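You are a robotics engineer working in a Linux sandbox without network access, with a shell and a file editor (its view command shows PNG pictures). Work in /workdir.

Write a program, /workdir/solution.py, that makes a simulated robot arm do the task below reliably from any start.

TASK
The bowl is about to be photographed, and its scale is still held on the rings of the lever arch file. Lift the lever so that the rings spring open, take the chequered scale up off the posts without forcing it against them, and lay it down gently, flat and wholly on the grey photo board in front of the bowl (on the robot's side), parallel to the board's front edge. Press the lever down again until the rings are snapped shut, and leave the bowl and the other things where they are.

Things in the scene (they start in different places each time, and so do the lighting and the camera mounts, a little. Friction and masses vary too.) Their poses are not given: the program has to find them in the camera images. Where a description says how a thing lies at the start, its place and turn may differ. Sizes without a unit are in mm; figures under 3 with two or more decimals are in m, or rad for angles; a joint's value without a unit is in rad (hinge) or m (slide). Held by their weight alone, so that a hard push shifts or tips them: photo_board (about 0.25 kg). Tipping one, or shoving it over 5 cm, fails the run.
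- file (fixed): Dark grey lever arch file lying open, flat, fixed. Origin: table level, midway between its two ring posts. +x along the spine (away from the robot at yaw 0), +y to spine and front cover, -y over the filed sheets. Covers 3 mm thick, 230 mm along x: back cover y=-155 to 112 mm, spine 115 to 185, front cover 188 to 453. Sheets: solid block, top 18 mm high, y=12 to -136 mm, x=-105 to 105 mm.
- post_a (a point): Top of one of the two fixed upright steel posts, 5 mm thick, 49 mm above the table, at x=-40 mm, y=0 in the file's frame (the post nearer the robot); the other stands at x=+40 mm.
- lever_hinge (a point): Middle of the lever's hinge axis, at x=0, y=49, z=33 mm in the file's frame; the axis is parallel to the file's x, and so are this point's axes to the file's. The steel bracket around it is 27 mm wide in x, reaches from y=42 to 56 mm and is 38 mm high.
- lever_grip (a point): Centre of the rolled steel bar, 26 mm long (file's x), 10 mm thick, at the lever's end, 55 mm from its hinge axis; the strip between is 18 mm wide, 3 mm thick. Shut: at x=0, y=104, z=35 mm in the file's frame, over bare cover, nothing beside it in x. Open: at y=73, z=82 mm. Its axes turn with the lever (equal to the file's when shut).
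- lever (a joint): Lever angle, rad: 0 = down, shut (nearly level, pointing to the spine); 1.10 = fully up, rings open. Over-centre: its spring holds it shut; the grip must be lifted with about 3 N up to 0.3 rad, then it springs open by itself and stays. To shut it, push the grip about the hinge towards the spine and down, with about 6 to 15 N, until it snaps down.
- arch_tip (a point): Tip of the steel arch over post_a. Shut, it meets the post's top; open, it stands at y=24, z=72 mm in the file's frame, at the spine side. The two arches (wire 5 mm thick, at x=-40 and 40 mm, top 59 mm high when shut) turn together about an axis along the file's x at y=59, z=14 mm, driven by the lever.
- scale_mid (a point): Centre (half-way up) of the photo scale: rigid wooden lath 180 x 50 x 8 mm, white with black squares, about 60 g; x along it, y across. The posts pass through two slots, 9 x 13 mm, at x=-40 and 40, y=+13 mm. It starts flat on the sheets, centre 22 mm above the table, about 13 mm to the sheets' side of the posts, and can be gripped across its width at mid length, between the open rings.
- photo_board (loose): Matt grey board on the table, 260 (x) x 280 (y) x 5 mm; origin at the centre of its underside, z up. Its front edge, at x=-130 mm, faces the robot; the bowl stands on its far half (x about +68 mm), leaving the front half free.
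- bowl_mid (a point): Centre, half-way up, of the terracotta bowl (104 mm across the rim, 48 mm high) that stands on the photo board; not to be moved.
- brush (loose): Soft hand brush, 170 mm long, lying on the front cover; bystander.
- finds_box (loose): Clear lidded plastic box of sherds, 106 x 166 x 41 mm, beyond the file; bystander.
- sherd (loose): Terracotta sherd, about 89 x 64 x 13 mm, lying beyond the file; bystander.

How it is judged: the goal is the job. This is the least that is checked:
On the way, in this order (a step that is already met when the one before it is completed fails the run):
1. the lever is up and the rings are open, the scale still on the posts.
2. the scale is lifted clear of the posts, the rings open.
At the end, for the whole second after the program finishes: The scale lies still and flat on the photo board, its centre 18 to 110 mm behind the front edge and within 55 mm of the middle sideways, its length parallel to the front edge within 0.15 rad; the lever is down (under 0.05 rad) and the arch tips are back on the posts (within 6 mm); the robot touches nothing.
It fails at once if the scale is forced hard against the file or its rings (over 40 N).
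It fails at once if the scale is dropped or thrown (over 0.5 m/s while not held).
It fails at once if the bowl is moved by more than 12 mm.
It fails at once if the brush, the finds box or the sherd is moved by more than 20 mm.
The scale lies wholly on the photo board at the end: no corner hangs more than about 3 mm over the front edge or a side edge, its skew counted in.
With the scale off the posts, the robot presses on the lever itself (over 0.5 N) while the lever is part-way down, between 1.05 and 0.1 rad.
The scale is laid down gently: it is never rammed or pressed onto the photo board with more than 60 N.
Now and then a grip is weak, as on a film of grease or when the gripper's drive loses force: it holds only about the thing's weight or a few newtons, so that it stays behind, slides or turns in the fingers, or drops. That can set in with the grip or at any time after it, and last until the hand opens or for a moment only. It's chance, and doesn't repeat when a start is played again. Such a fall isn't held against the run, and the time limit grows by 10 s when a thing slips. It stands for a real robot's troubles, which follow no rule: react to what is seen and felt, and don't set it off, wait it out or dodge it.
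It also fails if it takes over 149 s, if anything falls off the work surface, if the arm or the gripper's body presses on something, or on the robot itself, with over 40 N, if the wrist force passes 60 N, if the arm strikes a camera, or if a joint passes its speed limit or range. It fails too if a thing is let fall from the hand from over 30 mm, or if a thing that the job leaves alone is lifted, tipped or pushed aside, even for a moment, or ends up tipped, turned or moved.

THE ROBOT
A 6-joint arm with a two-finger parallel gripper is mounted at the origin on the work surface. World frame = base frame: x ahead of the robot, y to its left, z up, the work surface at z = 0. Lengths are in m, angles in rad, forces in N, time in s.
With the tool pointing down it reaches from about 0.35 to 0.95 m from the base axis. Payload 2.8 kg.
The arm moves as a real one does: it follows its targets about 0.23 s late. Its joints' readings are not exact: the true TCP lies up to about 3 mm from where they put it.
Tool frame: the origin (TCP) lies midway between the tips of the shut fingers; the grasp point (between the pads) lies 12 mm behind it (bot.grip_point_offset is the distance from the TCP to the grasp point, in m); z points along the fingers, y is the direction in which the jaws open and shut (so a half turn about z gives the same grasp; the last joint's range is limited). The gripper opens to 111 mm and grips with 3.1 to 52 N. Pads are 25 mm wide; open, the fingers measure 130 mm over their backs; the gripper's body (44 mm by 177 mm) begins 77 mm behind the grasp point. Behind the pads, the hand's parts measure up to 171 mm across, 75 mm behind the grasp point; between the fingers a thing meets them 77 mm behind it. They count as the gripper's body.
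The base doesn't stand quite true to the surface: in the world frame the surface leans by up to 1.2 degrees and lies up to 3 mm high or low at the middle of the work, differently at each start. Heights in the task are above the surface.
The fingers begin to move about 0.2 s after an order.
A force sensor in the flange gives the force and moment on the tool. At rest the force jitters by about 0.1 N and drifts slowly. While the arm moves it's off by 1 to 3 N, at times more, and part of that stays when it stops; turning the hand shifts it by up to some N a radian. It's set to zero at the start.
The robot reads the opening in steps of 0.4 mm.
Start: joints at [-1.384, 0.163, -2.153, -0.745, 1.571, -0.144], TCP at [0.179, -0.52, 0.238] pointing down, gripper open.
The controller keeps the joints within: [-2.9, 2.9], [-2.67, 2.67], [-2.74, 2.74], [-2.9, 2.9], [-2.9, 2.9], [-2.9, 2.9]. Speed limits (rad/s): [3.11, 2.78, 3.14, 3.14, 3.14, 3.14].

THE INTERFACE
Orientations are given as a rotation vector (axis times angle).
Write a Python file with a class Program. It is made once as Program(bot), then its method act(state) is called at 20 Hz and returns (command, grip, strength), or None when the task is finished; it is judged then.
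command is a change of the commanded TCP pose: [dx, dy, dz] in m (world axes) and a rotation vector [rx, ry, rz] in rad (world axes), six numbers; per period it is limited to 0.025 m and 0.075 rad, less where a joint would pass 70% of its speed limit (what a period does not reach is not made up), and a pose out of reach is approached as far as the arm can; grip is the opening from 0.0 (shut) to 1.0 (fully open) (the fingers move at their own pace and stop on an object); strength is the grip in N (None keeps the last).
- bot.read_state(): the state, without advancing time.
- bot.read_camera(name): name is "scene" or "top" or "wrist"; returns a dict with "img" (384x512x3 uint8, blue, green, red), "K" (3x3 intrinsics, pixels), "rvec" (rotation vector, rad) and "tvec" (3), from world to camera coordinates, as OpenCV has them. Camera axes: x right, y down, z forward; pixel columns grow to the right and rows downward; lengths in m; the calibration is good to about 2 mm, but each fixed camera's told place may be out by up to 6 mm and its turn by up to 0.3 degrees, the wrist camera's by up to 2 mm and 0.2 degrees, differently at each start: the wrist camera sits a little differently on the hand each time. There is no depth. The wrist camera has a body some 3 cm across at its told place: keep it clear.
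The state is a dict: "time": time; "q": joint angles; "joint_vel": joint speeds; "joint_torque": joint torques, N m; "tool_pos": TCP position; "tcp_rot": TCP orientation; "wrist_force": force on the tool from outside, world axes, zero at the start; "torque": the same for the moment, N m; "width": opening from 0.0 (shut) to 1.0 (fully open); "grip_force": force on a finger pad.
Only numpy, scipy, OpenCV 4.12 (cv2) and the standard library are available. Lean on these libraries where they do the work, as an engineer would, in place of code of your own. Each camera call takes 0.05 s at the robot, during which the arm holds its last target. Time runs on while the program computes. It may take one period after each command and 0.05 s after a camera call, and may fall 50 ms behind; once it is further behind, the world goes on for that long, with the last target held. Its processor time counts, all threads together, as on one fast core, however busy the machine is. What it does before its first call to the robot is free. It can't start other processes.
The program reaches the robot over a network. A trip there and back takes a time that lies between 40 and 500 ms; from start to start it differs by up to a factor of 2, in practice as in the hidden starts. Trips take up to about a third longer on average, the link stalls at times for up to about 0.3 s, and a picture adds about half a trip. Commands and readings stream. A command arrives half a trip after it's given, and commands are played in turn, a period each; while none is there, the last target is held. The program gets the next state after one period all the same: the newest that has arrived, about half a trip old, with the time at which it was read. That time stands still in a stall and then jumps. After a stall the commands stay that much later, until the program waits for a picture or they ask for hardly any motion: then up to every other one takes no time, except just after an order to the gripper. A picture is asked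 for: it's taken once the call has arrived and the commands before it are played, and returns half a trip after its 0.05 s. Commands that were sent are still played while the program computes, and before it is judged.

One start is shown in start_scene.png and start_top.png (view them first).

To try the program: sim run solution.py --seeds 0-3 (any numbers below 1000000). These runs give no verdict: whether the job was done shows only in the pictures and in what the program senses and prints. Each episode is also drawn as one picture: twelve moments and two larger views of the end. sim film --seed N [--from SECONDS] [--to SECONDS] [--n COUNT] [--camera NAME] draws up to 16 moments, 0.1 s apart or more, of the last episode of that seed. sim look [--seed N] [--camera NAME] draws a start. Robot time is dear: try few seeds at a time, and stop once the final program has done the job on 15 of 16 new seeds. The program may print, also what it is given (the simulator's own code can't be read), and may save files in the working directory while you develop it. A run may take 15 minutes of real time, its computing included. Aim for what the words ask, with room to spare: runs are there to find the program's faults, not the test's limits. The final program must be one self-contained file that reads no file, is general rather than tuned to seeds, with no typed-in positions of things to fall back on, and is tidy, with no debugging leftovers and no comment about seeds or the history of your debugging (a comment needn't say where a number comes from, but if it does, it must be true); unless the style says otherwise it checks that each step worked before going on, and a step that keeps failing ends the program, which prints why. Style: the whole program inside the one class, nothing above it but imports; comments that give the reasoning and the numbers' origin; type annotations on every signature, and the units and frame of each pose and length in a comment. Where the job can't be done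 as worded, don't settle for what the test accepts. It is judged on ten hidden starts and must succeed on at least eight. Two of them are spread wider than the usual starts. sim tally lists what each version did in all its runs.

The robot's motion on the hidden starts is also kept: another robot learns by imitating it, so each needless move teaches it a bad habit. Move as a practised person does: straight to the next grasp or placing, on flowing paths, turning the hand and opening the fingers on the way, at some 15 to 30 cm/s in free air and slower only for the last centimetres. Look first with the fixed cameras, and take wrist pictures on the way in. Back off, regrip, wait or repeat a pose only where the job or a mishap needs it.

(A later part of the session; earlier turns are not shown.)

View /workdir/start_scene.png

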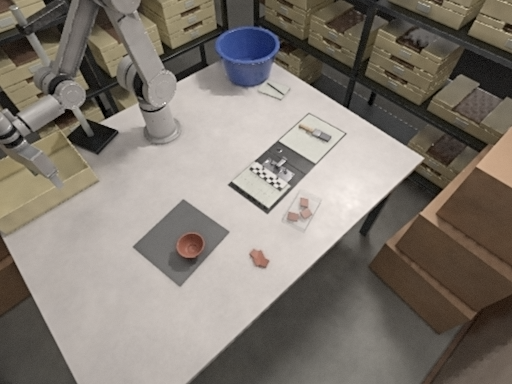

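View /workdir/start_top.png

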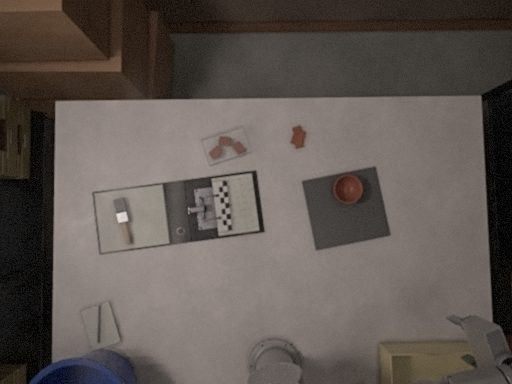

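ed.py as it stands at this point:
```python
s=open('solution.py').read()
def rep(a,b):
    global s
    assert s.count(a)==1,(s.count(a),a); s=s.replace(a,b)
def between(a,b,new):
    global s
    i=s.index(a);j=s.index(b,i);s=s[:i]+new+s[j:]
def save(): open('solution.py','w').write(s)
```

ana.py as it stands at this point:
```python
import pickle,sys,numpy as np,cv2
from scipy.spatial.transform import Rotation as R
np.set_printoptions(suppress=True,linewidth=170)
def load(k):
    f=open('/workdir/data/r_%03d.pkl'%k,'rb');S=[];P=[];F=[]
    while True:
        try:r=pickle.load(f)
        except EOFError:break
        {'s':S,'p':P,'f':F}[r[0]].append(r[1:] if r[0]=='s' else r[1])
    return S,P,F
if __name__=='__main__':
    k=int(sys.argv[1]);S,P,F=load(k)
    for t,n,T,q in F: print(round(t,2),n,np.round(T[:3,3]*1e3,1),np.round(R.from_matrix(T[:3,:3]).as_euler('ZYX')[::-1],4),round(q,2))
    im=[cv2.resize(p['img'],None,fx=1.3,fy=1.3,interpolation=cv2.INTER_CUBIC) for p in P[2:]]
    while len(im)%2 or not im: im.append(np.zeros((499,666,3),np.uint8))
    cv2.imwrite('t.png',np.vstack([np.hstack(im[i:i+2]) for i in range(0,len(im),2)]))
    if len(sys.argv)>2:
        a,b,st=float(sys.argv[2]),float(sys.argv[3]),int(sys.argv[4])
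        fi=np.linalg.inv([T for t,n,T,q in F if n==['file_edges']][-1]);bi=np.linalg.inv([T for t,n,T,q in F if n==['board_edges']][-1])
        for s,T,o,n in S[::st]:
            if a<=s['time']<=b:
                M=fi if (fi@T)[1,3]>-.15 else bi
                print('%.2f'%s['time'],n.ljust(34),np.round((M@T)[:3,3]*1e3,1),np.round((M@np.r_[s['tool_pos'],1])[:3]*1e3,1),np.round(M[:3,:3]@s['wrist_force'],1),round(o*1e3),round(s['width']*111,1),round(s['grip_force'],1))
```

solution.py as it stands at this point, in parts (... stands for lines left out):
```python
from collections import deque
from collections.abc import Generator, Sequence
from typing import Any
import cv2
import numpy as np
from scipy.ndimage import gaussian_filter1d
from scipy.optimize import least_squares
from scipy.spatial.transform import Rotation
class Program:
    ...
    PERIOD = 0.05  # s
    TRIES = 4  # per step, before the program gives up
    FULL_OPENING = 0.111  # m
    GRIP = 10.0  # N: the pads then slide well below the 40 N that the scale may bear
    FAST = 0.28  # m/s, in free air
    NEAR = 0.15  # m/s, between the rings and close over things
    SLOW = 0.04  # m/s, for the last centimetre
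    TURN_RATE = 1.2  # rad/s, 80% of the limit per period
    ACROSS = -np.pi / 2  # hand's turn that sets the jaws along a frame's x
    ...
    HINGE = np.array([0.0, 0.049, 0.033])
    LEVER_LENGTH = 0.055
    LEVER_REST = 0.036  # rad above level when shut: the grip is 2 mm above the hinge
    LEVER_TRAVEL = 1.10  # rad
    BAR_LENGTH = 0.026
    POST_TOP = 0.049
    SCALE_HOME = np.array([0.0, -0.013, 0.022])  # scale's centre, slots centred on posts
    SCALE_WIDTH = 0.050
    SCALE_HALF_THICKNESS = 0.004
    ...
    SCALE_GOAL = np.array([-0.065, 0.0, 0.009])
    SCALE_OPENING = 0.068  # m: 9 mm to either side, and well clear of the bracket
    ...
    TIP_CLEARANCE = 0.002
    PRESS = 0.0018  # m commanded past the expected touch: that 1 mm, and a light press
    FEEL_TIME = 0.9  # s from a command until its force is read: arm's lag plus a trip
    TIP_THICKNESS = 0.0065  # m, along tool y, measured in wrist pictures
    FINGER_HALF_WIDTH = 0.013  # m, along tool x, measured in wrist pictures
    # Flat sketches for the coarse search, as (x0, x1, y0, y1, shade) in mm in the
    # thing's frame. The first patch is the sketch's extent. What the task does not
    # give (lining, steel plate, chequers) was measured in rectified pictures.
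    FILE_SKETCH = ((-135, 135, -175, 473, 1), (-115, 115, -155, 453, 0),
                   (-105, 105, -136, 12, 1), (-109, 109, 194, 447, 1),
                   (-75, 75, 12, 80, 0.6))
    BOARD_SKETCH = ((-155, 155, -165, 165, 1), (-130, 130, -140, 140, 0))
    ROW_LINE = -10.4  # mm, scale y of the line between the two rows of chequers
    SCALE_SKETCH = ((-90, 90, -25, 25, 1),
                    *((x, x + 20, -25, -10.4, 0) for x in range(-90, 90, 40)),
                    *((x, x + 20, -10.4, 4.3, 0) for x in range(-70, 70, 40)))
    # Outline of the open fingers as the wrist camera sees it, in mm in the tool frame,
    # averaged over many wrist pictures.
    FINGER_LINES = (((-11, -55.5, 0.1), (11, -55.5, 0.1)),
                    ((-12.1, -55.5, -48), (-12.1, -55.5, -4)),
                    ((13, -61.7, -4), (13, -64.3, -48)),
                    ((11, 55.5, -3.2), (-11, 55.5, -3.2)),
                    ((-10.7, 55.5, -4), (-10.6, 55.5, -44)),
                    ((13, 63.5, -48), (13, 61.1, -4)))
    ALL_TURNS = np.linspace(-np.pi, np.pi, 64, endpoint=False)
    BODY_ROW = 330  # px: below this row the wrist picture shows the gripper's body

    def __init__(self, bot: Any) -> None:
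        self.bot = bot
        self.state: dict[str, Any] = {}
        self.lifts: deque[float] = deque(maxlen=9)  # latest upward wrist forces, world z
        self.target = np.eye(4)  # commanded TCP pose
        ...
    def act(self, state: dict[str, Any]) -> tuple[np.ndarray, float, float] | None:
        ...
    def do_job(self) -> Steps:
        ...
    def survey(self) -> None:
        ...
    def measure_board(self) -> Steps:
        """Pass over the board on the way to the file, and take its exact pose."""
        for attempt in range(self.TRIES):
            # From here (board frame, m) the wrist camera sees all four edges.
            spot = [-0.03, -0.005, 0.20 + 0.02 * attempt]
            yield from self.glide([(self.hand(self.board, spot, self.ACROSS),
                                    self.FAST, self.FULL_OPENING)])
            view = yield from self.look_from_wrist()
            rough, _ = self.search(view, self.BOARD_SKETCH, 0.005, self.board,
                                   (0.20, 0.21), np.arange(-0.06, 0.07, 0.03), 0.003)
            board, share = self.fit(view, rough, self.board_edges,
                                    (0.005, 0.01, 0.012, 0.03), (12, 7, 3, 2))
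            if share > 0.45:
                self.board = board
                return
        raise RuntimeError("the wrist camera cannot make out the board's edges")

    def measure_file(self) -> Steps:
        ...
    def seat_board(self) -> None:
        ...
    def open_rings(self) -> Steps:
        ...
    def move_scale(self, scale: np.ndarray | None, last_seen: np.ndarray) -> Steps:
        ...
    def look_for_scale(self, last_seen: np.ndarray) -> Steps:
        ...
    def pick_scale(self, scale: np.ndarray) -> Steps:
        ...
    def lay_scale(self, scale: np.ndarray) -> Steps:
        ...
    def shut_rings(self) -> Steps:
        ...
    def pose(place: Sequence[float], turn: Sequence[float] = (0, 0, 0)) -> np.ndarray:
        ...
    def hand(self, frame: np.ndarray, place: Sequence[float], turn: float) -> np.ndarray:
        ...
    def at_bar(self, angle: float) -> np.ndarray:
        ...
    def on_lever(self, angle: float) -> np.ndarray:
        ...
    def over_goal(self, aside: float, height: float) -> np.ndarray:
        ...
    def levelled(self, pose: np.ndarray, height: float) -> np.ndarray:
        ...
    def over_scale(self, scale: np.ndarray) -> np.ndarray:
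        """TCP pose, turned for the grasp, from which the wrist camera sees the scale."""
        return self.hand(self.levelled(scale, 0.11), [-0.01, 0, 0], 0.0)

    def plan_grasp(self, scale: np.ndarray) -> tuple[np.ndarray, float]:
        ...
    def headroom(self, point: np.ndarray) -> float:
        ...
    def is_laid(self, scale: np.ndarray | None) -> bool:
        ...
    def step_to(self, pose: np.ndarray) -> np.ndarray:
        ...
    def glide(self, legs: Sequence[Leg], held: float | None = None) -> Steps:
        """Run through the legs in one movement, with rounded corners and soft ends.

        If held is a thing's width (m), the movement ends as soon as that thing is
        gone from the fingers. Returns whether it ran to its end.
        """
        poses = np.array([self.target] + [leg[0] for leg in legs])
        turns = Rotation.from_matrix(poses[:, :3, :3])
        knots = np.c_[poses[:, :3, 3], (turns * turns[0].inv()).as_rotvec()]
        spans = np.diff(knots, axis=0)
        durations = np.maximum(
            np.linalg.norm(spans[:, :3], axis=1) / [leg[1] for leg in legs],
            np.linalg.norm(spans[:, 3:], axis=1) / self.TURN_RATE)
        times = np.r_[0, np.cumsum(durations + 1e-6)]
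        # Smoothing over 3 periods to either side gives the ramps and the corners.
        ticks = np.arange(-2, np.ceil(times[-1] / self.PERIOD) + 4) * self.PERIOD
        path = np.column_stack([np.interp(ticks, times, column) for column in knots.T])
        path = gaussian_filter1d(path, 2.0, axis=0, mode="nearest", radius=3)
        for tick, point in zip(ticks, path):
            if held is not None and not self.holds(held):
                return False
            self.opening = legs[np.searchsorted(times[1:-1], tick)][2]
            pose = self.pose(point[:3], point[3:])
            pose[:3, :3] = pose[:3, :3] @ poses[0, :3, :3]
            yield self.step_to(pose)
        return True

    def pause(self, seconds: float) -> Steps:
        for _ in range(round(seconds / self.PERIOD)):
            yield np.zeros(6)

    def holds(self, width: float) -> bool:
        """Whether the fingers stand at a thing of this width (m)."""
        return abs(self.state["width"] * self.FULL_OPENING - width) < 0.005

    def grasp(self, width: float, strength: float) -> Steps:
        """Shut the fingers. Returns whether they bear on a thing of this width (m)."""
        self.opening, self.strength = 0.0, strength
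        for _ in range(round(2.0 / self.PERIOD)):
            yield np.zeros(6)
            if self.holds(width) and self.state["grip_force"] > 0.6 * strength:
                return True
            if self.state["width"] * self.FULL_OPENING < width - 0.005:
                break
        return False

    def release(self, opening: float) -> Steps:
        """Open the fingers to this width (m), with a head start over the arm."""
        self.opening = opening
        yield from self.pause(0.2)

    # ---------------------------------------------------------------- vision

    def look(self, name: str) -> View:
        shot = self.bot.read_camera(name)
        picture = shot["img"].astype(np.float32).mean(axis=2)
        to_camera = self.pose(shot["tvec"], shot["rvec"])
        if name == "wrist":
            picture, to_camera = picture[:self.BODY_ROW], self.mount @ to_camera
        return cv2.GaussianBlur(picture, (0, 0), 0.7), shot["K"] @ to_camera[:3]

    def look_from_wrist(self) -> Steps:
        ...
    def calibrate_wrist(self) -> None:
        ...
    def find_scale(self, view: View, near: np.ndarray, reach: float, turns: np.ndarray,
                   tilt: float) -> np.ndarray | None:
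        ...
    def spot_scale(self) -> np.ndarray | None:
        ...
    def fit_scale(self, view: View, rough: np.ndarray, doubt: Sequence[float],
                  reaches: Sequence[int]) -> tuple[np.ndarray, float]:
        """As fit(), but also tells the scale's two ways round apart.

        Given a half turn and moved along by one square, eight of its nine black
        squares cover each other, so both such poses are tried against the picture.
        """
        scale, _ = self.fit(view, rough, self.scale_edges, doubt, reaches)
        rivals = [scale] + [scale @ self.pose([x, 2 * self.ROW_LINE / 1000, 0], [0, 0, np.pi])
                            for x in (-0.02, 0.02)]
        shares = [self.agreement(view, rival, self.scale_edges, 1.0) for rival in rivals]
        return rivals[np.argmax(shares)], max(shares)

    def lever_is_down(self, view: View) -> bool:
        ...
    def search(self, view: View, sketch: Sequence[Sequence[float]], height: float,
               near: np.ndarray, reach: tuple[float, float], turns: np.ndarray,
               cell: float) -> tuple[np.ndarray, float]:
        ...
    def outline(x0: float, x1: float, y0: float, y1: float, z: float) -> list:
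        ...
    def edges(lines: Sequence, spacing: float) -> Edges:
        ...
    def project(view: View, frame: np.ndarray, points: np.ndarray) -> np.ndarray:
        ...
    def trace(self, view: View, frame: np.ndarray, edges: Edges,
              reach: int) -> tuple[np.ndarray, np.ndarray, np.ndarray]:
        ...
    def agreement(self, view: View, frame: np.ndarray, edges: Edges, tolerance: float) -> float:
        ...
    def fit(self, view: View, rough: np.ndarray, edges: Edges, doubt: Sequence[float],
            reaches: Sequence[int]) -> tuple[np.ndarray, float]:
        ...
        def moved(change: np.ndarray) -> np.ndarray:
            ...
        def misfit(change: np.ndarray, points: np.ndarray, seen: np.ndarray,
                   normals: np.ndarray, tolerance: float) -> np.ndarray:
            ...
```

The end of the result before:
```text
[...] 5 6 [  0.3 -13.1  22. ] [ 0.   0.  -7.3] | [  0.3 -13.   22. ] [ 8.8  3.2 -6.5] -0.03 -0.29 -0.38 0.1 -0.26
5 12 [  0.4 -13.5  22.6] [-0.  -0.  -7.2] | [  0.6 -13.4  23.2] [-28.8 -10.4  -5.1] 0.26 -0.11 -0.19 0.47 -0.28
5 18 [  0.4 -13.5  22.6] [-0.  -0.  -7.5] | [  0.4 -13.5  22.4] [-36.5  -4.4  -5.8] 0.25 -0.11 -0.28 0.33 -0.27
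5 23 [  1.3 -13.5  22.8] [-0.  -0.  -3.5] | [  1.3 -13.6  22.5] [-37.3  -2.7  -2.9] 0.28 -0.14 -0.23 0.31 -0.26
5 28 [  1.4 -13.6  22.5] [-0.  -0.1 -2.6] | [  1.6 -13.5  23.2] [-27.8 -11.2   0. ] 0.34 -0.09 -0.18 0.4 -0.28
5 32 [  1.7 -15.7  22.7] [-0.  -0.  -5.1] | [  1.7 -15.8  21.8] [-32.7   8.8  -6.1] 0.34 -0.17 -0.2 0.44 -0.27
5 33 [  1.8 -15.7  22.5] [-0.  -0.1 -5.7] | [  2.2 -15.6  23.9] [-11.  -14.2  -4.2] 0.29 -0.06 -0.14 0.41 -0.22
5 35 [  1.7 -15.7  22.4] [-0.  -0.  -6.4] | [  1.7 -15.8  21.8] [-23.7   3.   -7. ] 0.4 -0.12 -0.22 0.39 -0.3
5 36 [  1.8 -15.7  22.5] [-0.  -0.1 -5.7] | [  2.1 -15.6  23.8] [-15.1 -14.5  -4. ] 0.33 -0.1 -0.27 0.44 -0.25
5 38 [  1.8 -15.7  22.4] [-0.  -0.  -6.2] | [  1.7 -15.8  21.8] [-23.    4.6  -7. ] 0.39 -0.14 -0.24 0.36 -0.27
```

```bash
cd /workdir; python3 - <<'E'
from ed import *
between("    ROW_LINE =","    # Outline",'''    SCALE_SKETCH = ((-90, 90, -25, 25, 1),
                    *((x, x + 20, -25, -10.2, 0) for x in range(-90, 90, 40)),
                    *((x, x + 20, -10.2, 4.6, 0) for x in range(-70, 70, 40)))
''')
rep("""        rivals = [scale] + [scale @ self.pose([x, 2 * self.ROW_LINE / 1000, 0], [0, 0, np.pi])
""","""        row_line = self.SCALE_SKETCH[1][3] / 1000  # m, scale y between the two rows
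        rivals = [scale] + [scale @ self.pose([x, 2 * row_line, 0], [0, 0, np.pi])
""")
save()
E
(cat inj.txt; echo "INJ=[STAY,EDGE,BOARD]") > x.txt; python3 mkdev.py x.txt; sim run dev.py --seeds 5;  python3 ana.py 6
```

View /workdir/t.png

```text
seed 5: ran (35.78 s)
  peaks (forces smoothed over 0.04 s; joint_speed as a share of its limit): {'wrist_N': 20.49, 'joint_speed': 0.42}
  printed:
    /workdir/data/r_006.pkl
    lever 0.17
    inject stay 14.5
    The scale is not in the hand; looking for it.
    inject edge 20.5667
    inject board 20.9667
    The scale is not in the hand; looking for it.
    lever 1.0
    Done: the scale is on the board and the rings are shut.
seed 5 drawn, picture: /workdir/pics/film_13_5.png
1 run
0.0 [] [ 0.4 -1.5  1. ] [0.0005 0.0006 0.0004] 0.96
0.0 ['search5'] [539.9 136.2   0. ] [ 0.    0.   -0.12] 0.81
0.0 ['search2'] [ 465.4 -203.6    0. ] [0.   0.   0.12] 0.91
3.11 ['search2'] [ 464.6 -208.3    0. ] [0.   0.   0.15] 0.79
3.11 ['board_edges'] [ 462.6 -207.4   -4.6] [ 0.0158 -0.0011  0.1393] 0.84
5.52 ['search10'] [539.7 124.4  22. ] [ 0.    0.   -0.12] 0.88
5.52 ['scale_edges'] [539.4 123.8  23.6] [-0.0005  0.0007 -0.1028] 1.0
5.52 ['file_edges'] [541.8 137.3   2.2] [ 0.0184  0.0016 -0.0928] 0.74
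11.23 ['search10'] [539.2 122.8  24. ] [ 0.0184  0.0016 -0.0928] 0.94
11.23 ['scale_edges'] [539.1 123.3  23.6] [ 0.0185  0.0021 -0.1038] 0.98
16.05 ['search10'] [539.7 121.7  19.9] [ 0.0184  0.0016 -0.0962] 0.92
16.05 ['scale_edges'] [540.4 122.5  23.8] [ 0.0337  0.0027 -0.0979] 1.0
22.77 ['search10'] [467.2   2.1  17.7] [ 0.0139  0.0123 -0.7328] 0.79
22.77 ['scale_edges'] [467.5   2.4  20.9] [ 0.1392  0.1115 -0.7456] 0.94
32.83 ['search10'] [ 396.7 -213.8    7.9] [ 0.      0.     -1.4726] 0.82
32.83 ['scale_edges'] [ 396.2 -213.9    7.8] [-0.      0.     -1.4449] 0.93
```

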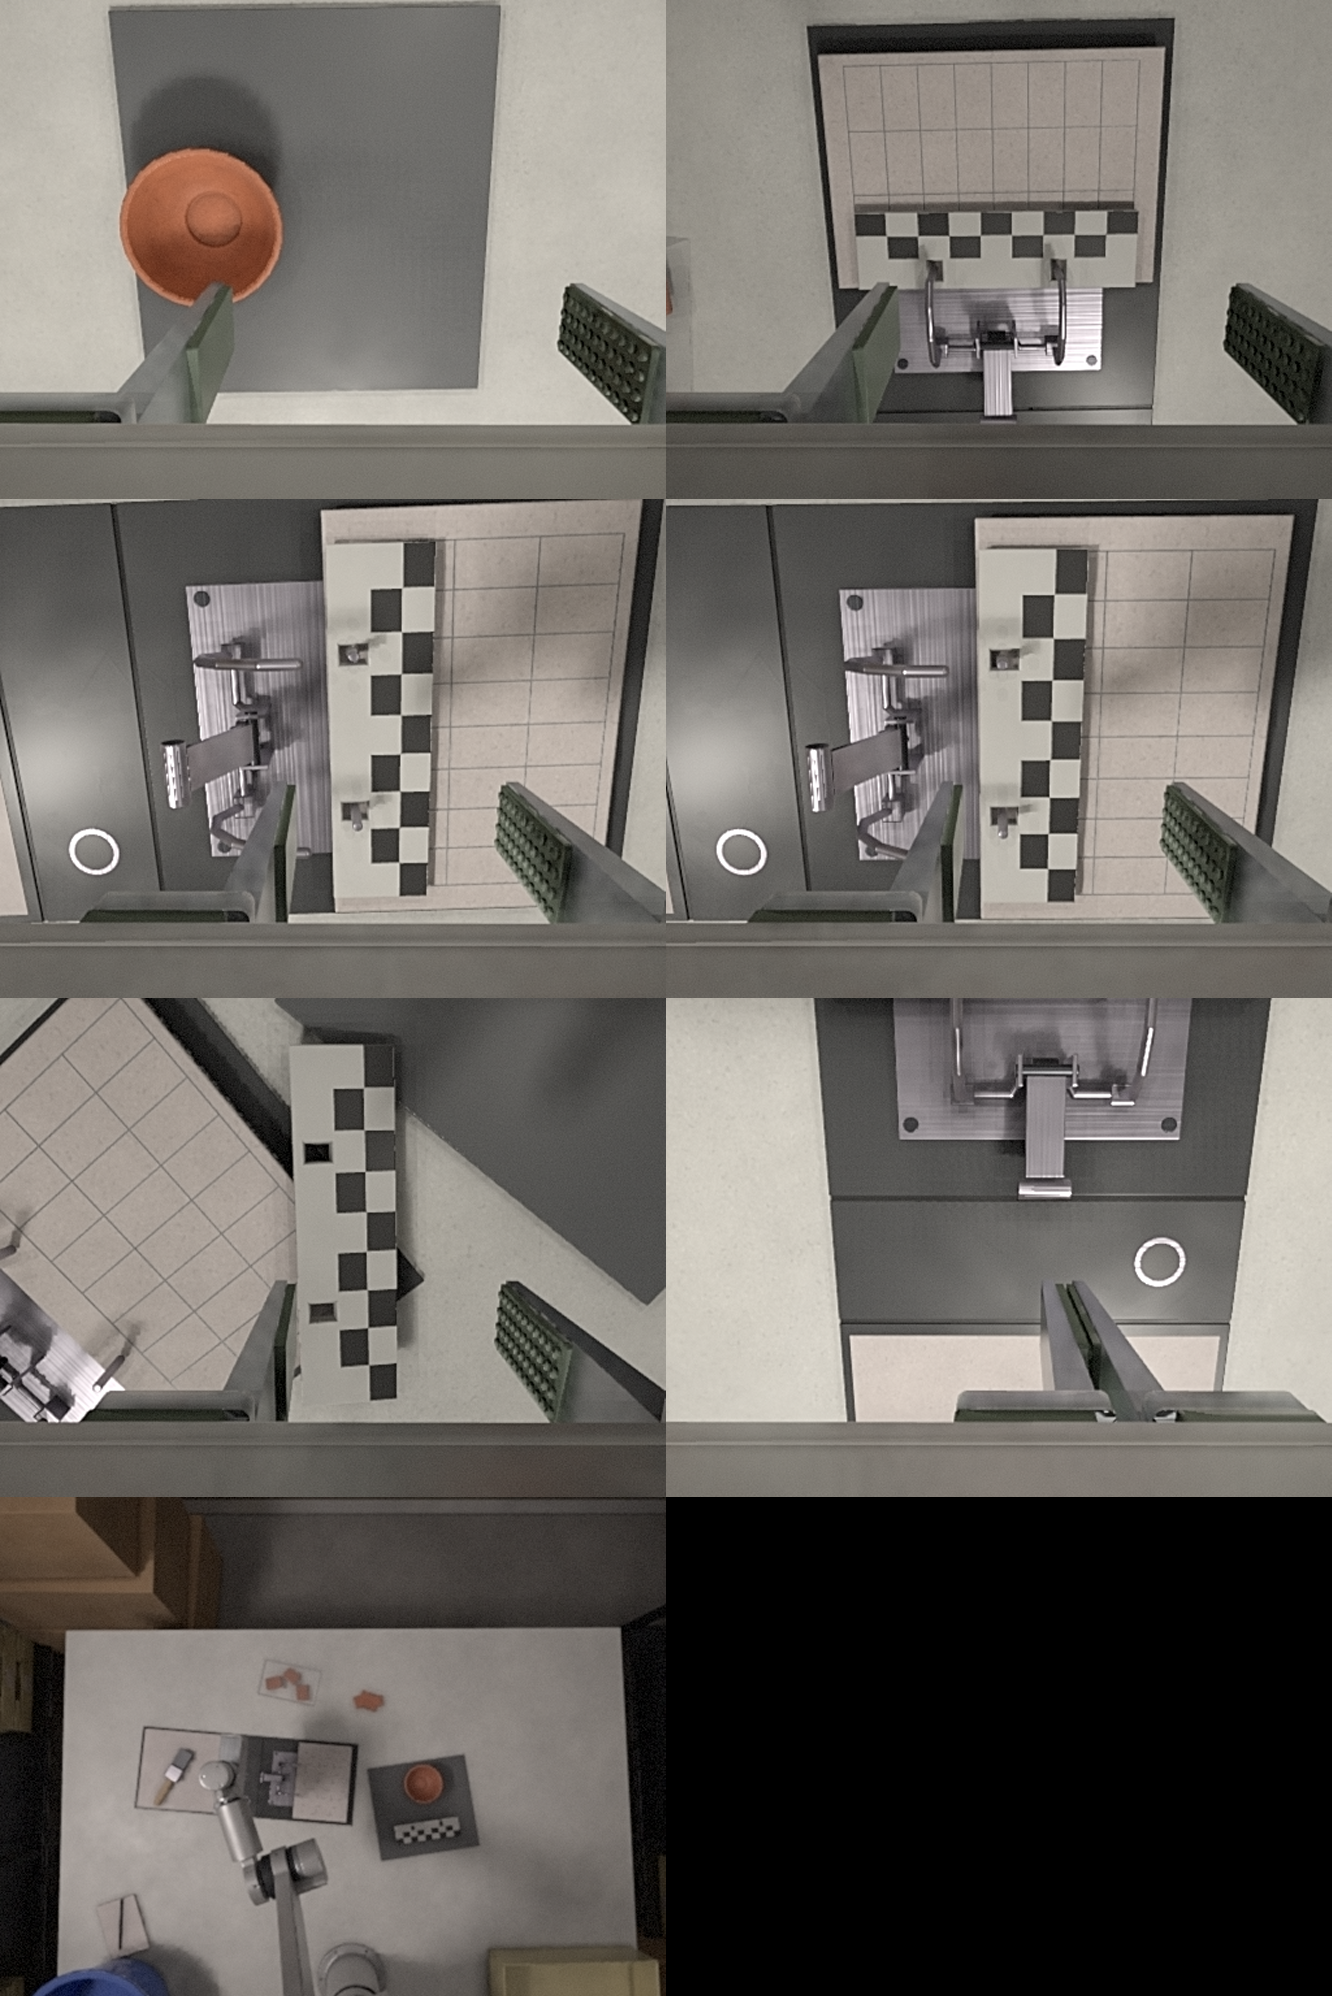

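```bash
cd /workdir; python3 - <<'E'
from ed import *
rep("    BODY_ROW = 330","    BODY_ROW = 322")
rep("[-0.03, -0.005, 0.20 + 0.02 * attempt]","[-0.03, -0.012, 0.20 + 0.02 * attempt]")
rep("[-0.01, 0, 0], 0.0)","[-0.016, 0, 0], 0.0)")
rep("    ACROSS =","    MIN_REACH = 0.40  # m from the base axis: nearer and low down, the elbow is at its limit\n    ACROSS =")
rep('''        path = gaussian_filter1d(''','''        # A command out of reach would be cut short and the commanded pose lost track of.
        path[:, :2] *= np.maximum(1, self.MIN_REACH / np.hypot(*path[:, :2].T))[:, None]
        path = gaussian_filter1d(''')
between("    def grasp(","    def release",'''    def grasp(self, width: float, strength: float) -> Steps:
        """Shut the fingers. Returns whether they bear firmly on a thing of this width (m)."""
        wide = self.opening
        for _ in range(2):
            self.opening, self.strength = 0.0, strength
            limp = 0.0  # s for which the pads have touched without force
            for _ in range(round(2.5 / self.PERIOD)):
                yield np.zeros(6)
                if self.state["width"] * self.FULL_OPENING < width - 0.005:
                    return False
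                if self.holds(width):
                    if self.state["grip_force"] > 0.6 * strength:
                        return True
                    limp += self.PERIOD
                if limp > 0.5:  # longer than a stall of the link
                    break
            print("The grip feels weak; gripping again.")
            self.opening = wide
            yield from self.pause(self.FEEL_TIME)
        return False

''')
save()
E
(cat inj.txt; echo "INJ=[POST,('b2',\"'lay_scale' in names and by<.08\",.058)]") > x.txt; python3 mkdev.py x.txt; sim run dev.py --seeds 6;  python3 ana.py 7
```

View /workdir/t.png

```text
seed 6: ran (42.9 s, 0.1 s of it while the program computed)
  peaks (forces smoothed over 0.04 s; joint_speed as a share of its limit): {'wrist_N': 14.32, 'joint_speed': 0.42}
  printed:
    /workdir/data/r_007.pkl
    lever 0.0
    inject post 15.6333
    The scale is not in the hand; looking for it.
    inject b2 22.4083
    The scale is not in the hand; looking for it.
    The scale is not in the hand; looking for it.
    lever 1.0
    Done: the scale is on the board and the rings are shut.
seed 6 drawn, picture: /workdir/pics/film_14_6.png
1 run
0.0 [] [ 0.7  0.2 -1. ] [-0.0015 -0.0008 -0.0016] 0.81
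0.0 ['search5'] [493.8 200.7   0. ] [ 0.    0.   -0.06] 0.83
0.0 ['search2'] [ 400.6 -217.4    0. ] [0.   0.   0.12] 0.88
3.06 ['search2'] [ 401.9 -215.8    0. ] [0.   0.   0.12] 0.57
3.06 ['board_edges'] [ 399.8 -214.9    5.2] [0.0015 0.0277 0.1169] 0.69
5.83 ['search10'] [494.4 188.9  22. ] [ 0.    0.   -0.06] 0.86
5.83 ['scale_edges'] [495.2 186.8  27.6] [-0.0012  0.0026 -0.0587] 1.0
5.83 ['file_edges'] [494.3 198.8   6.2] [ 0.0037  0.0093 -0.0532] 0.77
11.66 ['search10'] [495.1 186.9  28.1] [ 0.0037  0.0093 -0.0532] 0.86
11.66 ['scale_edges'] [495.1 186.3  28.6] [ 0.0034  0.0099 -0.0561] 1.0
17.83 ['search10'] [509.  148.8  23.9] [-0.0035 -0.0094  3.0683] 0.83
17.83 ['scale_edges'] [509.2 149.1  28. ] [ 0.0188 -0.0135  3.0891] 0.91
24.61 ['search10'] [ 372.9 -146.5   23.9] [-0.0084  0.0055 -1.4245] 0.73
24.61 ['scale_edges'] [ 372.3 -143.9   15.4] [ 0.0144  0.007  -1.4073] 0.99
29.63 ['search10'] [ 374.2 -146.3   23.9] [-0.0083  0.0056 -1.4073] 0.76
29.63 ['scale_edges'] [ 373.6 -143.9   15.7] [ 0.0204  0.0075 -1.409 ] 1.0
39.81 ['search10'] [ 335.  -222.5   14.7] [ 0.      0.     -1.4726] 0.79
39.81 ['scale_edges'] [ 333.1 -224.5   14.6] [ 0.      0.     -1.4539] 0.92
```

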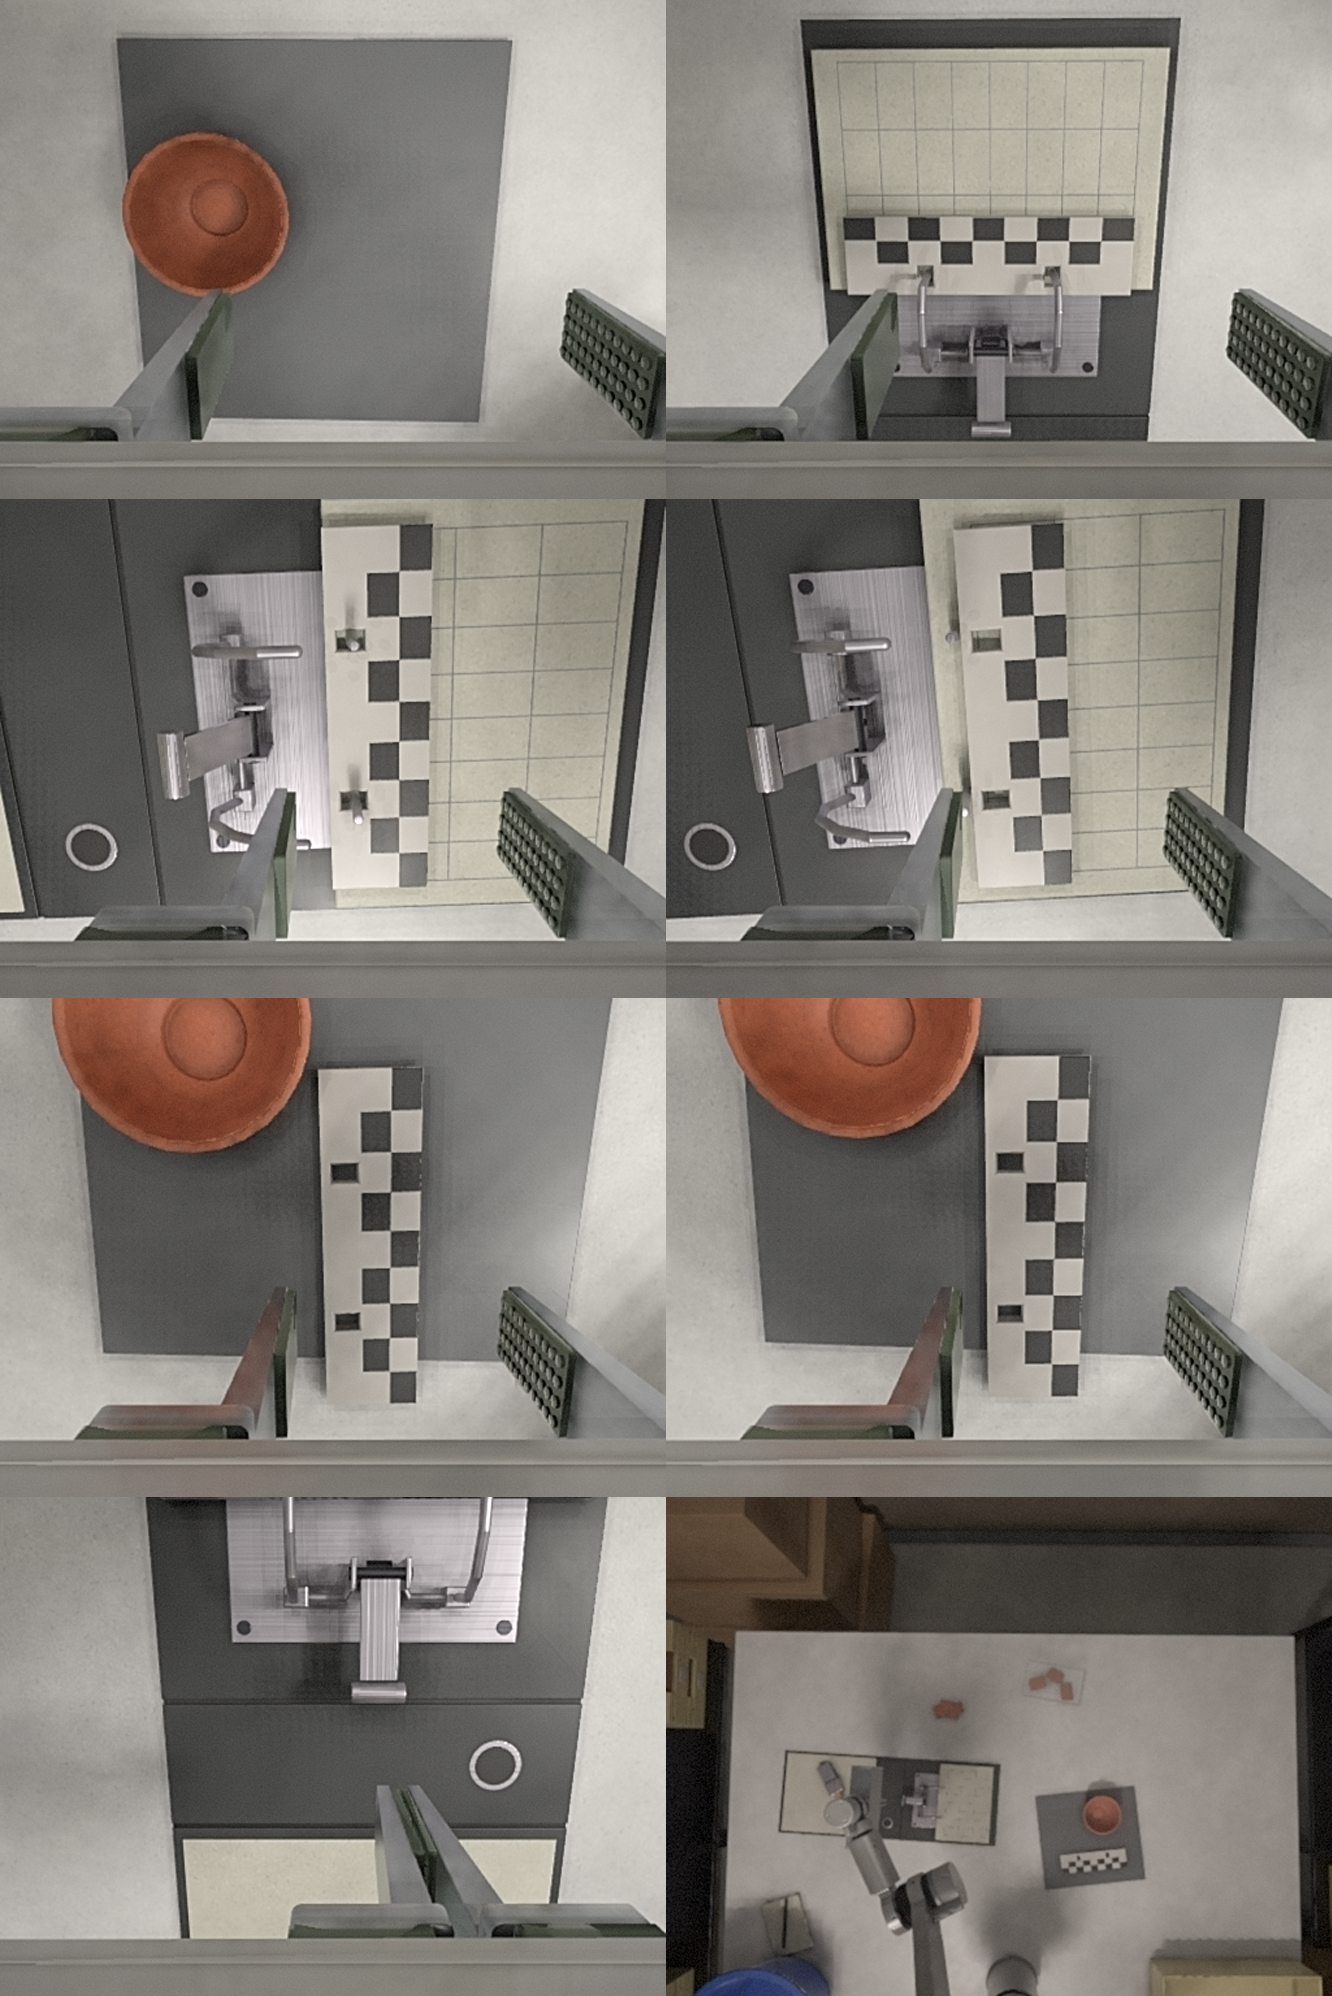

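```bash
cd /workdir; python3 ana.py 7 25.8 36 2 | tail -n +19
```

```text
25.83 move_scale/pick_scale/glide        [-19.5  74.2  58.3] [-17.2  81.  110.8] [ 1.  -0.6  0.1] 68 67.9 0.0
25.93 move_scale/pick_scale/glide        [-19.4  73.5  43.4] [-17.2  81.1 110.8] [ 0.7 -0.6 -0.4] 68 67.9 0.0
26.03 move_scale/pick_scale/glide        [-19.1  73.4  29.7] [-17.1  81.2 110.8] [ 0.2 -0.6  0.4] 68 67.9 0.0
26.13 move_scale/pick_scale/glide        [-18.8  73.3  19.8] [-16.4  80.6 110.9] [-0.2 -0.6  0.1] 68 67.9 0.0
26.23 move_scale/pick_scale/glide        [-18.7  73.3  14. ] [-13.   78.1 108.7] [ 0.9 -0.6  1. ] 68 67.9 0.0
26.33 move_scale/pick_scale/glide        [-18.6  73.3  10.4] [-11.3  76.8  99.3] [ 1.   0.2 -0.3] 68 67.9 0.0
26.43 move_scale/pick_scale/glide        [-18.5  73.3   8.3] [-11.8  75.8  85.3] [ 0.2  1.1 -1.3] 68 67.9 0.0
26.53 move_scale/pick_scale/glide        [-18.5  73.3   7.6] [-12.5  74.4  70.2] [ 0.4 -0.7  0.5] 68 67.9 0.0
26.63 move_scale/pick_scale/grasp        [-18.5  73.3   7.6] [-13.   73.5  54.9] [1.  0.4 0.5] 0 67.9 0.0
26.73 move_scale/pick_scale/grasp        [-18.5  73.3   7.6] [-14.5  74.3  39.9] [ 1.3 -0.1 -0.3] 0 67.9 0.0
26.83 move_scale/pick_scale/grasp        [-18.5  73.3   7.6] [-16.7  76.   27.3] [-0.7 -0.3  1.3] 0 67.9 0.0
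26.93 move_scale/pick_scale/grasp        [-18.5  73.3   7.6] [-18.   77.1  18.8] [-0.3 -0.8 -0.7] 0 67.9 0.0
27.03 move_scale/pick_scale/grasp        [-18.5  73.3   7.6] [-17.6  76.7  14. ] [-0.2 -0.9  0.5] 0 67.9 0.0
27.13 move_scale/pick_scale/grasp        [-18.5  73.3   7.6] [-17.5  75.3  11.4] [ 0.9 -0.3  0.2] 0 67.9 0.0
27.23 move_scale/pick_scale/grasp        [-18.5  73.3   7.6] [-17.7  74.2   9.9] [ 0.2 -0.6  0.8] 0 67.9 0.0
27.33 move_scale/pick_scale/grasp        [-18.5  73.3   7.6] [-17.9  73.4   9.3] [ 0.4 -0.6  1.3] 0 67.5 0.0
27.43 move_scale/pick_scale/grasp        [-18.5  73.3   7.6] [-18.   73.    9.1] [ 0.5 -0.2  0.4] 0 58.7 0.0
27.53 move_scale/lay_scale/glide         [-18.5  73.3   7.9] [-18.1  72.9   8.9] [0.4 0.4 2.9] 0 49.9 10.0
27.63 move_scale/lay_scale/glide         [-18.6  73.3  10.9] [-18.   72.8   8.9] [0.2 1.1 6.3] 0 49.9 10.0
27.73 move_scale/lay_scale/glide         [-18.8  73.3  17.9] [-18.   72.7   8.9] [-0.4  1.3  7.9] 0 49.9 10.0
27.83 move_scale/lay_scale/glide         [-19.   73.4  27.6] [-18.   72.7   8.9] [-0.7  1.2  8. ] 0 49.9 10.0
27.93 move_scale/lay_scale/glide         [-19.3  73.4  37.6] [-18.   72.7   8.9] [-0.4  1.3  7.7] 0 49.9 10.0
28.03 move_scale/lay_scale/glide         [-19.7  73.2  47.4] [-18.   72.7   8.8] [ 0.5 -0.1  0.3] 0 49.9 5.2
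28.13 move_scale/lay_scale/glide         [-22.2  69.   54.1] [-18.   72.7   8.8] [0.5 0.1 0.4] 0 49.9 3.6
28.23 move_scale/lay_scale/glide         [-29.8  56.3  54.1] [-18.   72.7   8.8] [ 0.5 -0.1  0.3] 0 49.9 3.6
28.33 move_scale/lay_scale/glide         [-41.9  37.2  47.8] [-18.5  73.1   8.9] [ 1.5 -0.1 -0.3] 0 49.9 3.6
28.43 move_scale/lay_scale/glide         [-53.7  19.5  38.5] [-17.8  72.5  13.5] [-0.6 -0.6 -0.4] 0 46.3 0.2
28.53 move_scale/look_for_scale/glide    [-53.7  19.4  40.6] [-16.1  70.9  23.1] [-0.6 -0.8  0.5] 68 21.6 0.0
28.63 move_scale/look_for_scale/glide    [-53.9  19.4  48. ] [-15.9  70.5  33.1] [ 0.8 -1.1 -1.4] 68 3.2 0.0
28.73 move_scale/look_for_scale/glide    [-54.2  19.4  61. ] [-16.   69.4  43.1] [ 0.1  0.6 -2. ] 68 0.4 0.0
28.83 move_scale/look_for_scale/glide    [-54.7  19.4  76. ] [-17.5  65.1  51.6] [ 1.6 -0.1 -0.7] 68 0.4 0.0
28.93 move_scale/look_for_scale/glide    [-53.   22.3  89.6] [-23.5  55.6  55. ] [ 0.2  2.1 -0.1] 68 0.4 0.0
29.03 move_scale/look_for_scale/glide    [-45.8  33.3  99.3] [-33.6  41.7  52.1] [ 0.1 -0.4 -0.8] 68 0.4 0.0
29.13 move_scale/look_for_scale/glide    [-33.5  53.  104.9] [-43.6  29.   46.4] [-0.3 -1.3 -1.3] 68 0.4 0.0
29.23 move_scale/look_for_scale/glide    [-22.2  72.3 108.2] [-49.7  23.2  42.8] [ 0.2 -1.2 -0.7] 68 4.8 0.0
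29.33 move_scale/look_for_scale/glide    [-16.6  82.8 109.8] [-52.   20.9  45.3] [ 0.7 -0.2 -1.3] 68 16.0 0.0
29.43 move_scale/look_for_scale/glide    [-15.4  85.2 110.2] [-53.5  20.5  53.6] [ 1.2 -0.8  0.1] 68 27.9 0.0
29.53 move_scale/look_for_scale/look_from_wrist/pause [-15.4  85.2 110.2] [-53.8  20.1  67.3] [ 0.5 -0.2  0.4] 68 40.3 0.0
29.63 move_scale/pick_scale/glide        [-15.4  85.1 109.7] [-54.3  21.4  81.1] [ 1.  -1.1 -0.6] 68 52.7 0.0
30.56 move_scale/pick_scale/glide        [-15.7  84.1 105.4] [-15.8  84.5 110.5] [-0.1 -1.   0.4] 68 67.9 0.0
30.66 move_scale/pick_scale/glide        [-16.4  81.8  95.1] [-15.6  84.6 110.6] [ 0.1 -0.5 -0.3] 68 67.9 0.0
30.76 move_scale/pick_scale/glide        [-17.3  78.6  81. ] [-15.5  84.7 110.7] [ 0.1 -0.7  0.2] 68 67.9 0.0
30.86 move_scale/pick_scale/glide        [-18.2  75.7  66.4] [-15.4  84.8 110.8] [ 0.4 -0.5 -0. ] 68 67.9 0.0
30.96 move_scale/pick_scale/glide        [-18.6  74.   51.6] [-15.4  84.8 110.8] [ 0.3 -0.3  0.1] 68 67.9 0.0
31.06 move_scale/pick_scale/glide        [-18.5  73.5  37. ] [-15.4  84.8 110.8] [ 0.  -0.5  0.4] 68 67.9 0.0
31.16 move_scale/pick_scale/glide        [-18.3  73.5  24.8] [-15.4  84.8 110.7] [ 0.5 -0.5  0.6] 68 67.9 0.0
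31.26 move_scale/pick_scale/glide        [-18.1  73.5  17. ] [-12.9  83.  110.7] [-0.1 -0.3 -0.1] 68 67.9 0.0
31.36 move_scale/pick_scale/glide        [-18.   73.5  12.5] [-10.   80.7 105. ] [ 0.1 -0.2  0.5] 68 67.9 0.0
31.46 move_scale/pick_scale/glide        [-18.   73.6   9.5] [-9.9 78.6 93. ] [-0.6 -0.6  1. ] 68 67.9 0.0
31.56 move_scale/pick_scale/glide        [-18.   73.6   8.2] [-11.   76.3  78.4] [-1.  -1.3 -2.5] 68 67.9 0.0
31.66 move_scale/pick_scale/glide        [-18.   73.6   7.9] [-11.6  74.4  63.3] [ 0.4 -0.4 -0.2] 68 67.9 0.0
31.76 move_scale/pick_scale/grasp        [-18.   73.6   7.9] [-12.7  74.   48.1] [-0.8 -1.4 -0.3] 0 67.9 0.0
31.86 move_scale/pick_scale/grasp        [-18.   73.6   7.9] [-14.7  75.1  33.9] [ 0.6 -0.2  0.8] 0 67.9 0.0
31.96 move_scale/pick_scale/grasp        [-18.   73.6   7.9] [-16.7  76.7  23.1] [-0.5 -0.4 -0.2] 0 67.9 0.0
32.06 move_scale/pick_scale/grasp        [-18.   73.6   7.9] [-17.4  77.2  16.5] [0.8 0.3 0.5] 0 67.9 0.0
32.16 move_scale/pick_scale/grasp        [-18.   73.6   7.9] [-16.9  76.2  13. ] [ 0.5 -0.  -0. ] 0 67.9 0.0
32.26 move_scale/pick_scale/grasp        [-18.   73.6   7.9] [-17.  75.  11.] [ 0.4 -1.1  0.1] 0 67.9 0.0
32.36 move_scale/pick_scale/grasp        [-18.   73.6   7.9] [-17.3  74.    9.9] [-0.2 -0.4  1.2] 0 67.9 0.0
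32.46 move_scale/pick_scale/grasp        [-18.   73.6   7.9] [-17.4  73.4   9.6] [0.2 0.5 1. ] 0 63.9 0.0
32.56 move_scale/pick_scale/grasp        [-18.   73.6   7.9] [-17.5  73.2   9.3] [0.4 0.2 0.7] 0 52.7 0.0
32.66 move_scale/lay_scale/glide         [-18.   73.6   9.3] [-17.6  73.    9.2] [-0.1  0.9  4.3] 0 49.9 10.0
32.76 move_scale/lay_scale/glide         [-18.1  73.6  14.3] [-17.5  72.9   9.2] [-1.   1.4  7.6] 0 49.9 10.0
32.86 move_scale/lay_scale/glide         [-18.4  73.6  22.9] [-17.5  72.9   9.2] [-1.   1.8  8.2] 0 49.9 10.0
32.96 move_scale/lay_scale/glide         [-18.7  73.6  32.9] [-17.5  72.9   9.2] [-1.1  1.6  8.1] 0 49.9 10.0
33.06 move_scale/lay_scale/glide         [-18.9  73.6  42.9] [-17.5  72.9   9.2] [-0.9  1.7  7.9] 0 49.9 10.0
33.16 move_scale/lay_scale/glide         [-20.1  72.   51.6] [-17.5  72.9   9.2] [-1.   1.6  7.9] 0 49.9 10.0
33.26 move_scale/lay_scale/glide         [-25.2  63.7  55. ] [-17.5  72.9   9.2] [-0.9  1.9  8. ] 0 49.9 10.0
33.36 move_scale/lay_scale/glide         [-35.7  46.7  51.4] [-17.4  72.8   9.4] [ 0.2 -0.3  0.1] 0 49.9 10.0
33.46 move_scale/lay_scale/glide         [-48.4  27.4  43.2] [-17.9  73.1  10.9] [ 0.2 -0.9 -1. ] 0 49.9 10.0
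33.56 move_scale/lay_scale/glide         [-58.3  12.5  33.4] [-16.1  71.5  18.6] [-0.2  0.  -1. ] 0 49.9 10.0
33.66 move_scale/lay_scale/glide         [-63.6   3.8  24.5] [-15.3  70.7  28.5] [-1.5  0.7 -0.6] 0 49.9 10.0
33.76 move_scale/lay_scale/glide         [-65.2   0.4  18.3] [-15.2  70.2  38.6] [ 1.3  0.2 -1.7] 0 49.9 10.0
33.86 move_scale/lay_scale/glide         [-65.3  -0.1  14.3] [-16.   67.8  48.1] [ 1.3 -0.3 -0.6] 0 49.9 10.0
33.96 move_scale/lay_scale/glide         [-65.2  -0.   11.4] [-19.6  60.9  54.3] [1.5 0.6 1.1] 0 49.9 10.0
34.06 move_scale/lay_scale/glide         [-65.2  -0.    9.1] [-28.4  48.6  54.1] [0.4 0.4 0.7] 0 49.9 10.0
34.16 move_scale/lay_scale/glide         [-65.2  -0.    7.2] [-39.1  33.   49.7] [ 1.1 -1.3 -0.9] 0 49.9 10.0
34.26 move_scale/lay_scale/glide         [-65.1  -0.    5.9] [-50.4  19.7  41. ] [ 1.2 -1.8 -1.2] 0 49.9 10.0
34.36 move_scale/lay_scale/glide         [-65.1  -0.    5.4] [-59.8  11.6  30.8] [ 0.7 -1.3 -0.9] 0 49.9 10.0
34.46 move_scale/lay_scale               [-65.1  -0.    5.3] [-64.3   5.9  23. ] [ 0.7 -0.6 -0.1] 0 49.9 10.0
34.56 move_scale/lay_scale               [-65.1  -0.    5.3] [-65.5   2.5  18.2] [ 0.6  0.3 -0.4] 0 49.9 10.0
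34.66 move_scale/lay_scale               [-65.1  -0.    5.3] [-65.4   0.9  14.6] [ 0.5  0.3 -0.2] 0 49.9 10.0
34.76 move_scale/lay_scale               [-65.1  -0.    5.3] [-65.2   0.3  11.8] [-0.3 -0.5 -0.8] 0 49.9 10.0
34.86 move_scale/lay_scale               [-65.1  -0.    5.3] [-65.1  -0.    9.5] [-0.1 -0.1 -0.5] 0 49.9 10.0
34.96 move_scale/lay_scale/release/pause [-65.1  -0.    5.3] [-64.8  -0.5   8.3] [-1.5  2.1 11.3] 68 49.9 6.0
35.06 move_scale/lay_scale/release/pause [-65.1  -0.    5.3] [-64.7  -0.9   7.7] [-2.4  0.9 12.8] 68 49.9 6.0
35.16 shut_rings/glide                   [-65.1  -0.    5.9] [-64.6  -0.9   7.4] [-2.1  1.2 12.2] 68 49.9 6.0
35.26 shut_rings/glide                   [-65.2  -0.   10.3] [-64.6  -1.    7.3] [-2.5  1.6 13. ] 68 49.9 6.0
35.36 shut_rings/glide                   [-65.4  -0.1  20.8] [-64.5  -1.    7.3] [-1.9  1.6 12.5] 68 49.9 6.0
35.46 shut_rings/glide                   [-64.2   2.3  34.2] [-64.5  -1.1   7.3] [-2.   1.8 12.5] 68 49.9 6.0
35.56 shut_rings/glide                   [-58.   12.3  44.4] [-64.5  -1.1   7.3] [-2.   2.  12.6] 0 49.9 6.0
35.66 shut_rings/glide                   [-45.8  31.1  50.3] [-64.6  -1.    7.2] [-0.1 -0.1 -1.4] 0 50.3 0.0
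35.76 shut_rings/glide                   [-31.2  54.5  54.3] [-64.6  -0.9   7. ] [ 0.5 -0.2  0. ] 0 59.5 0.0
35.86 shut_rings/glide                   [-17.7  79.   58.1] [-64.6  -0.9   7. ] [ 0.5 -0.4  0.5] 0 66.7 0.0
35.96 shut_rings/glide                   [ -5.9 104.3  61.8] [-65.5   0.2   7.2] [ 0.5  0.4 -1.4] 0 67.9 0.0
```

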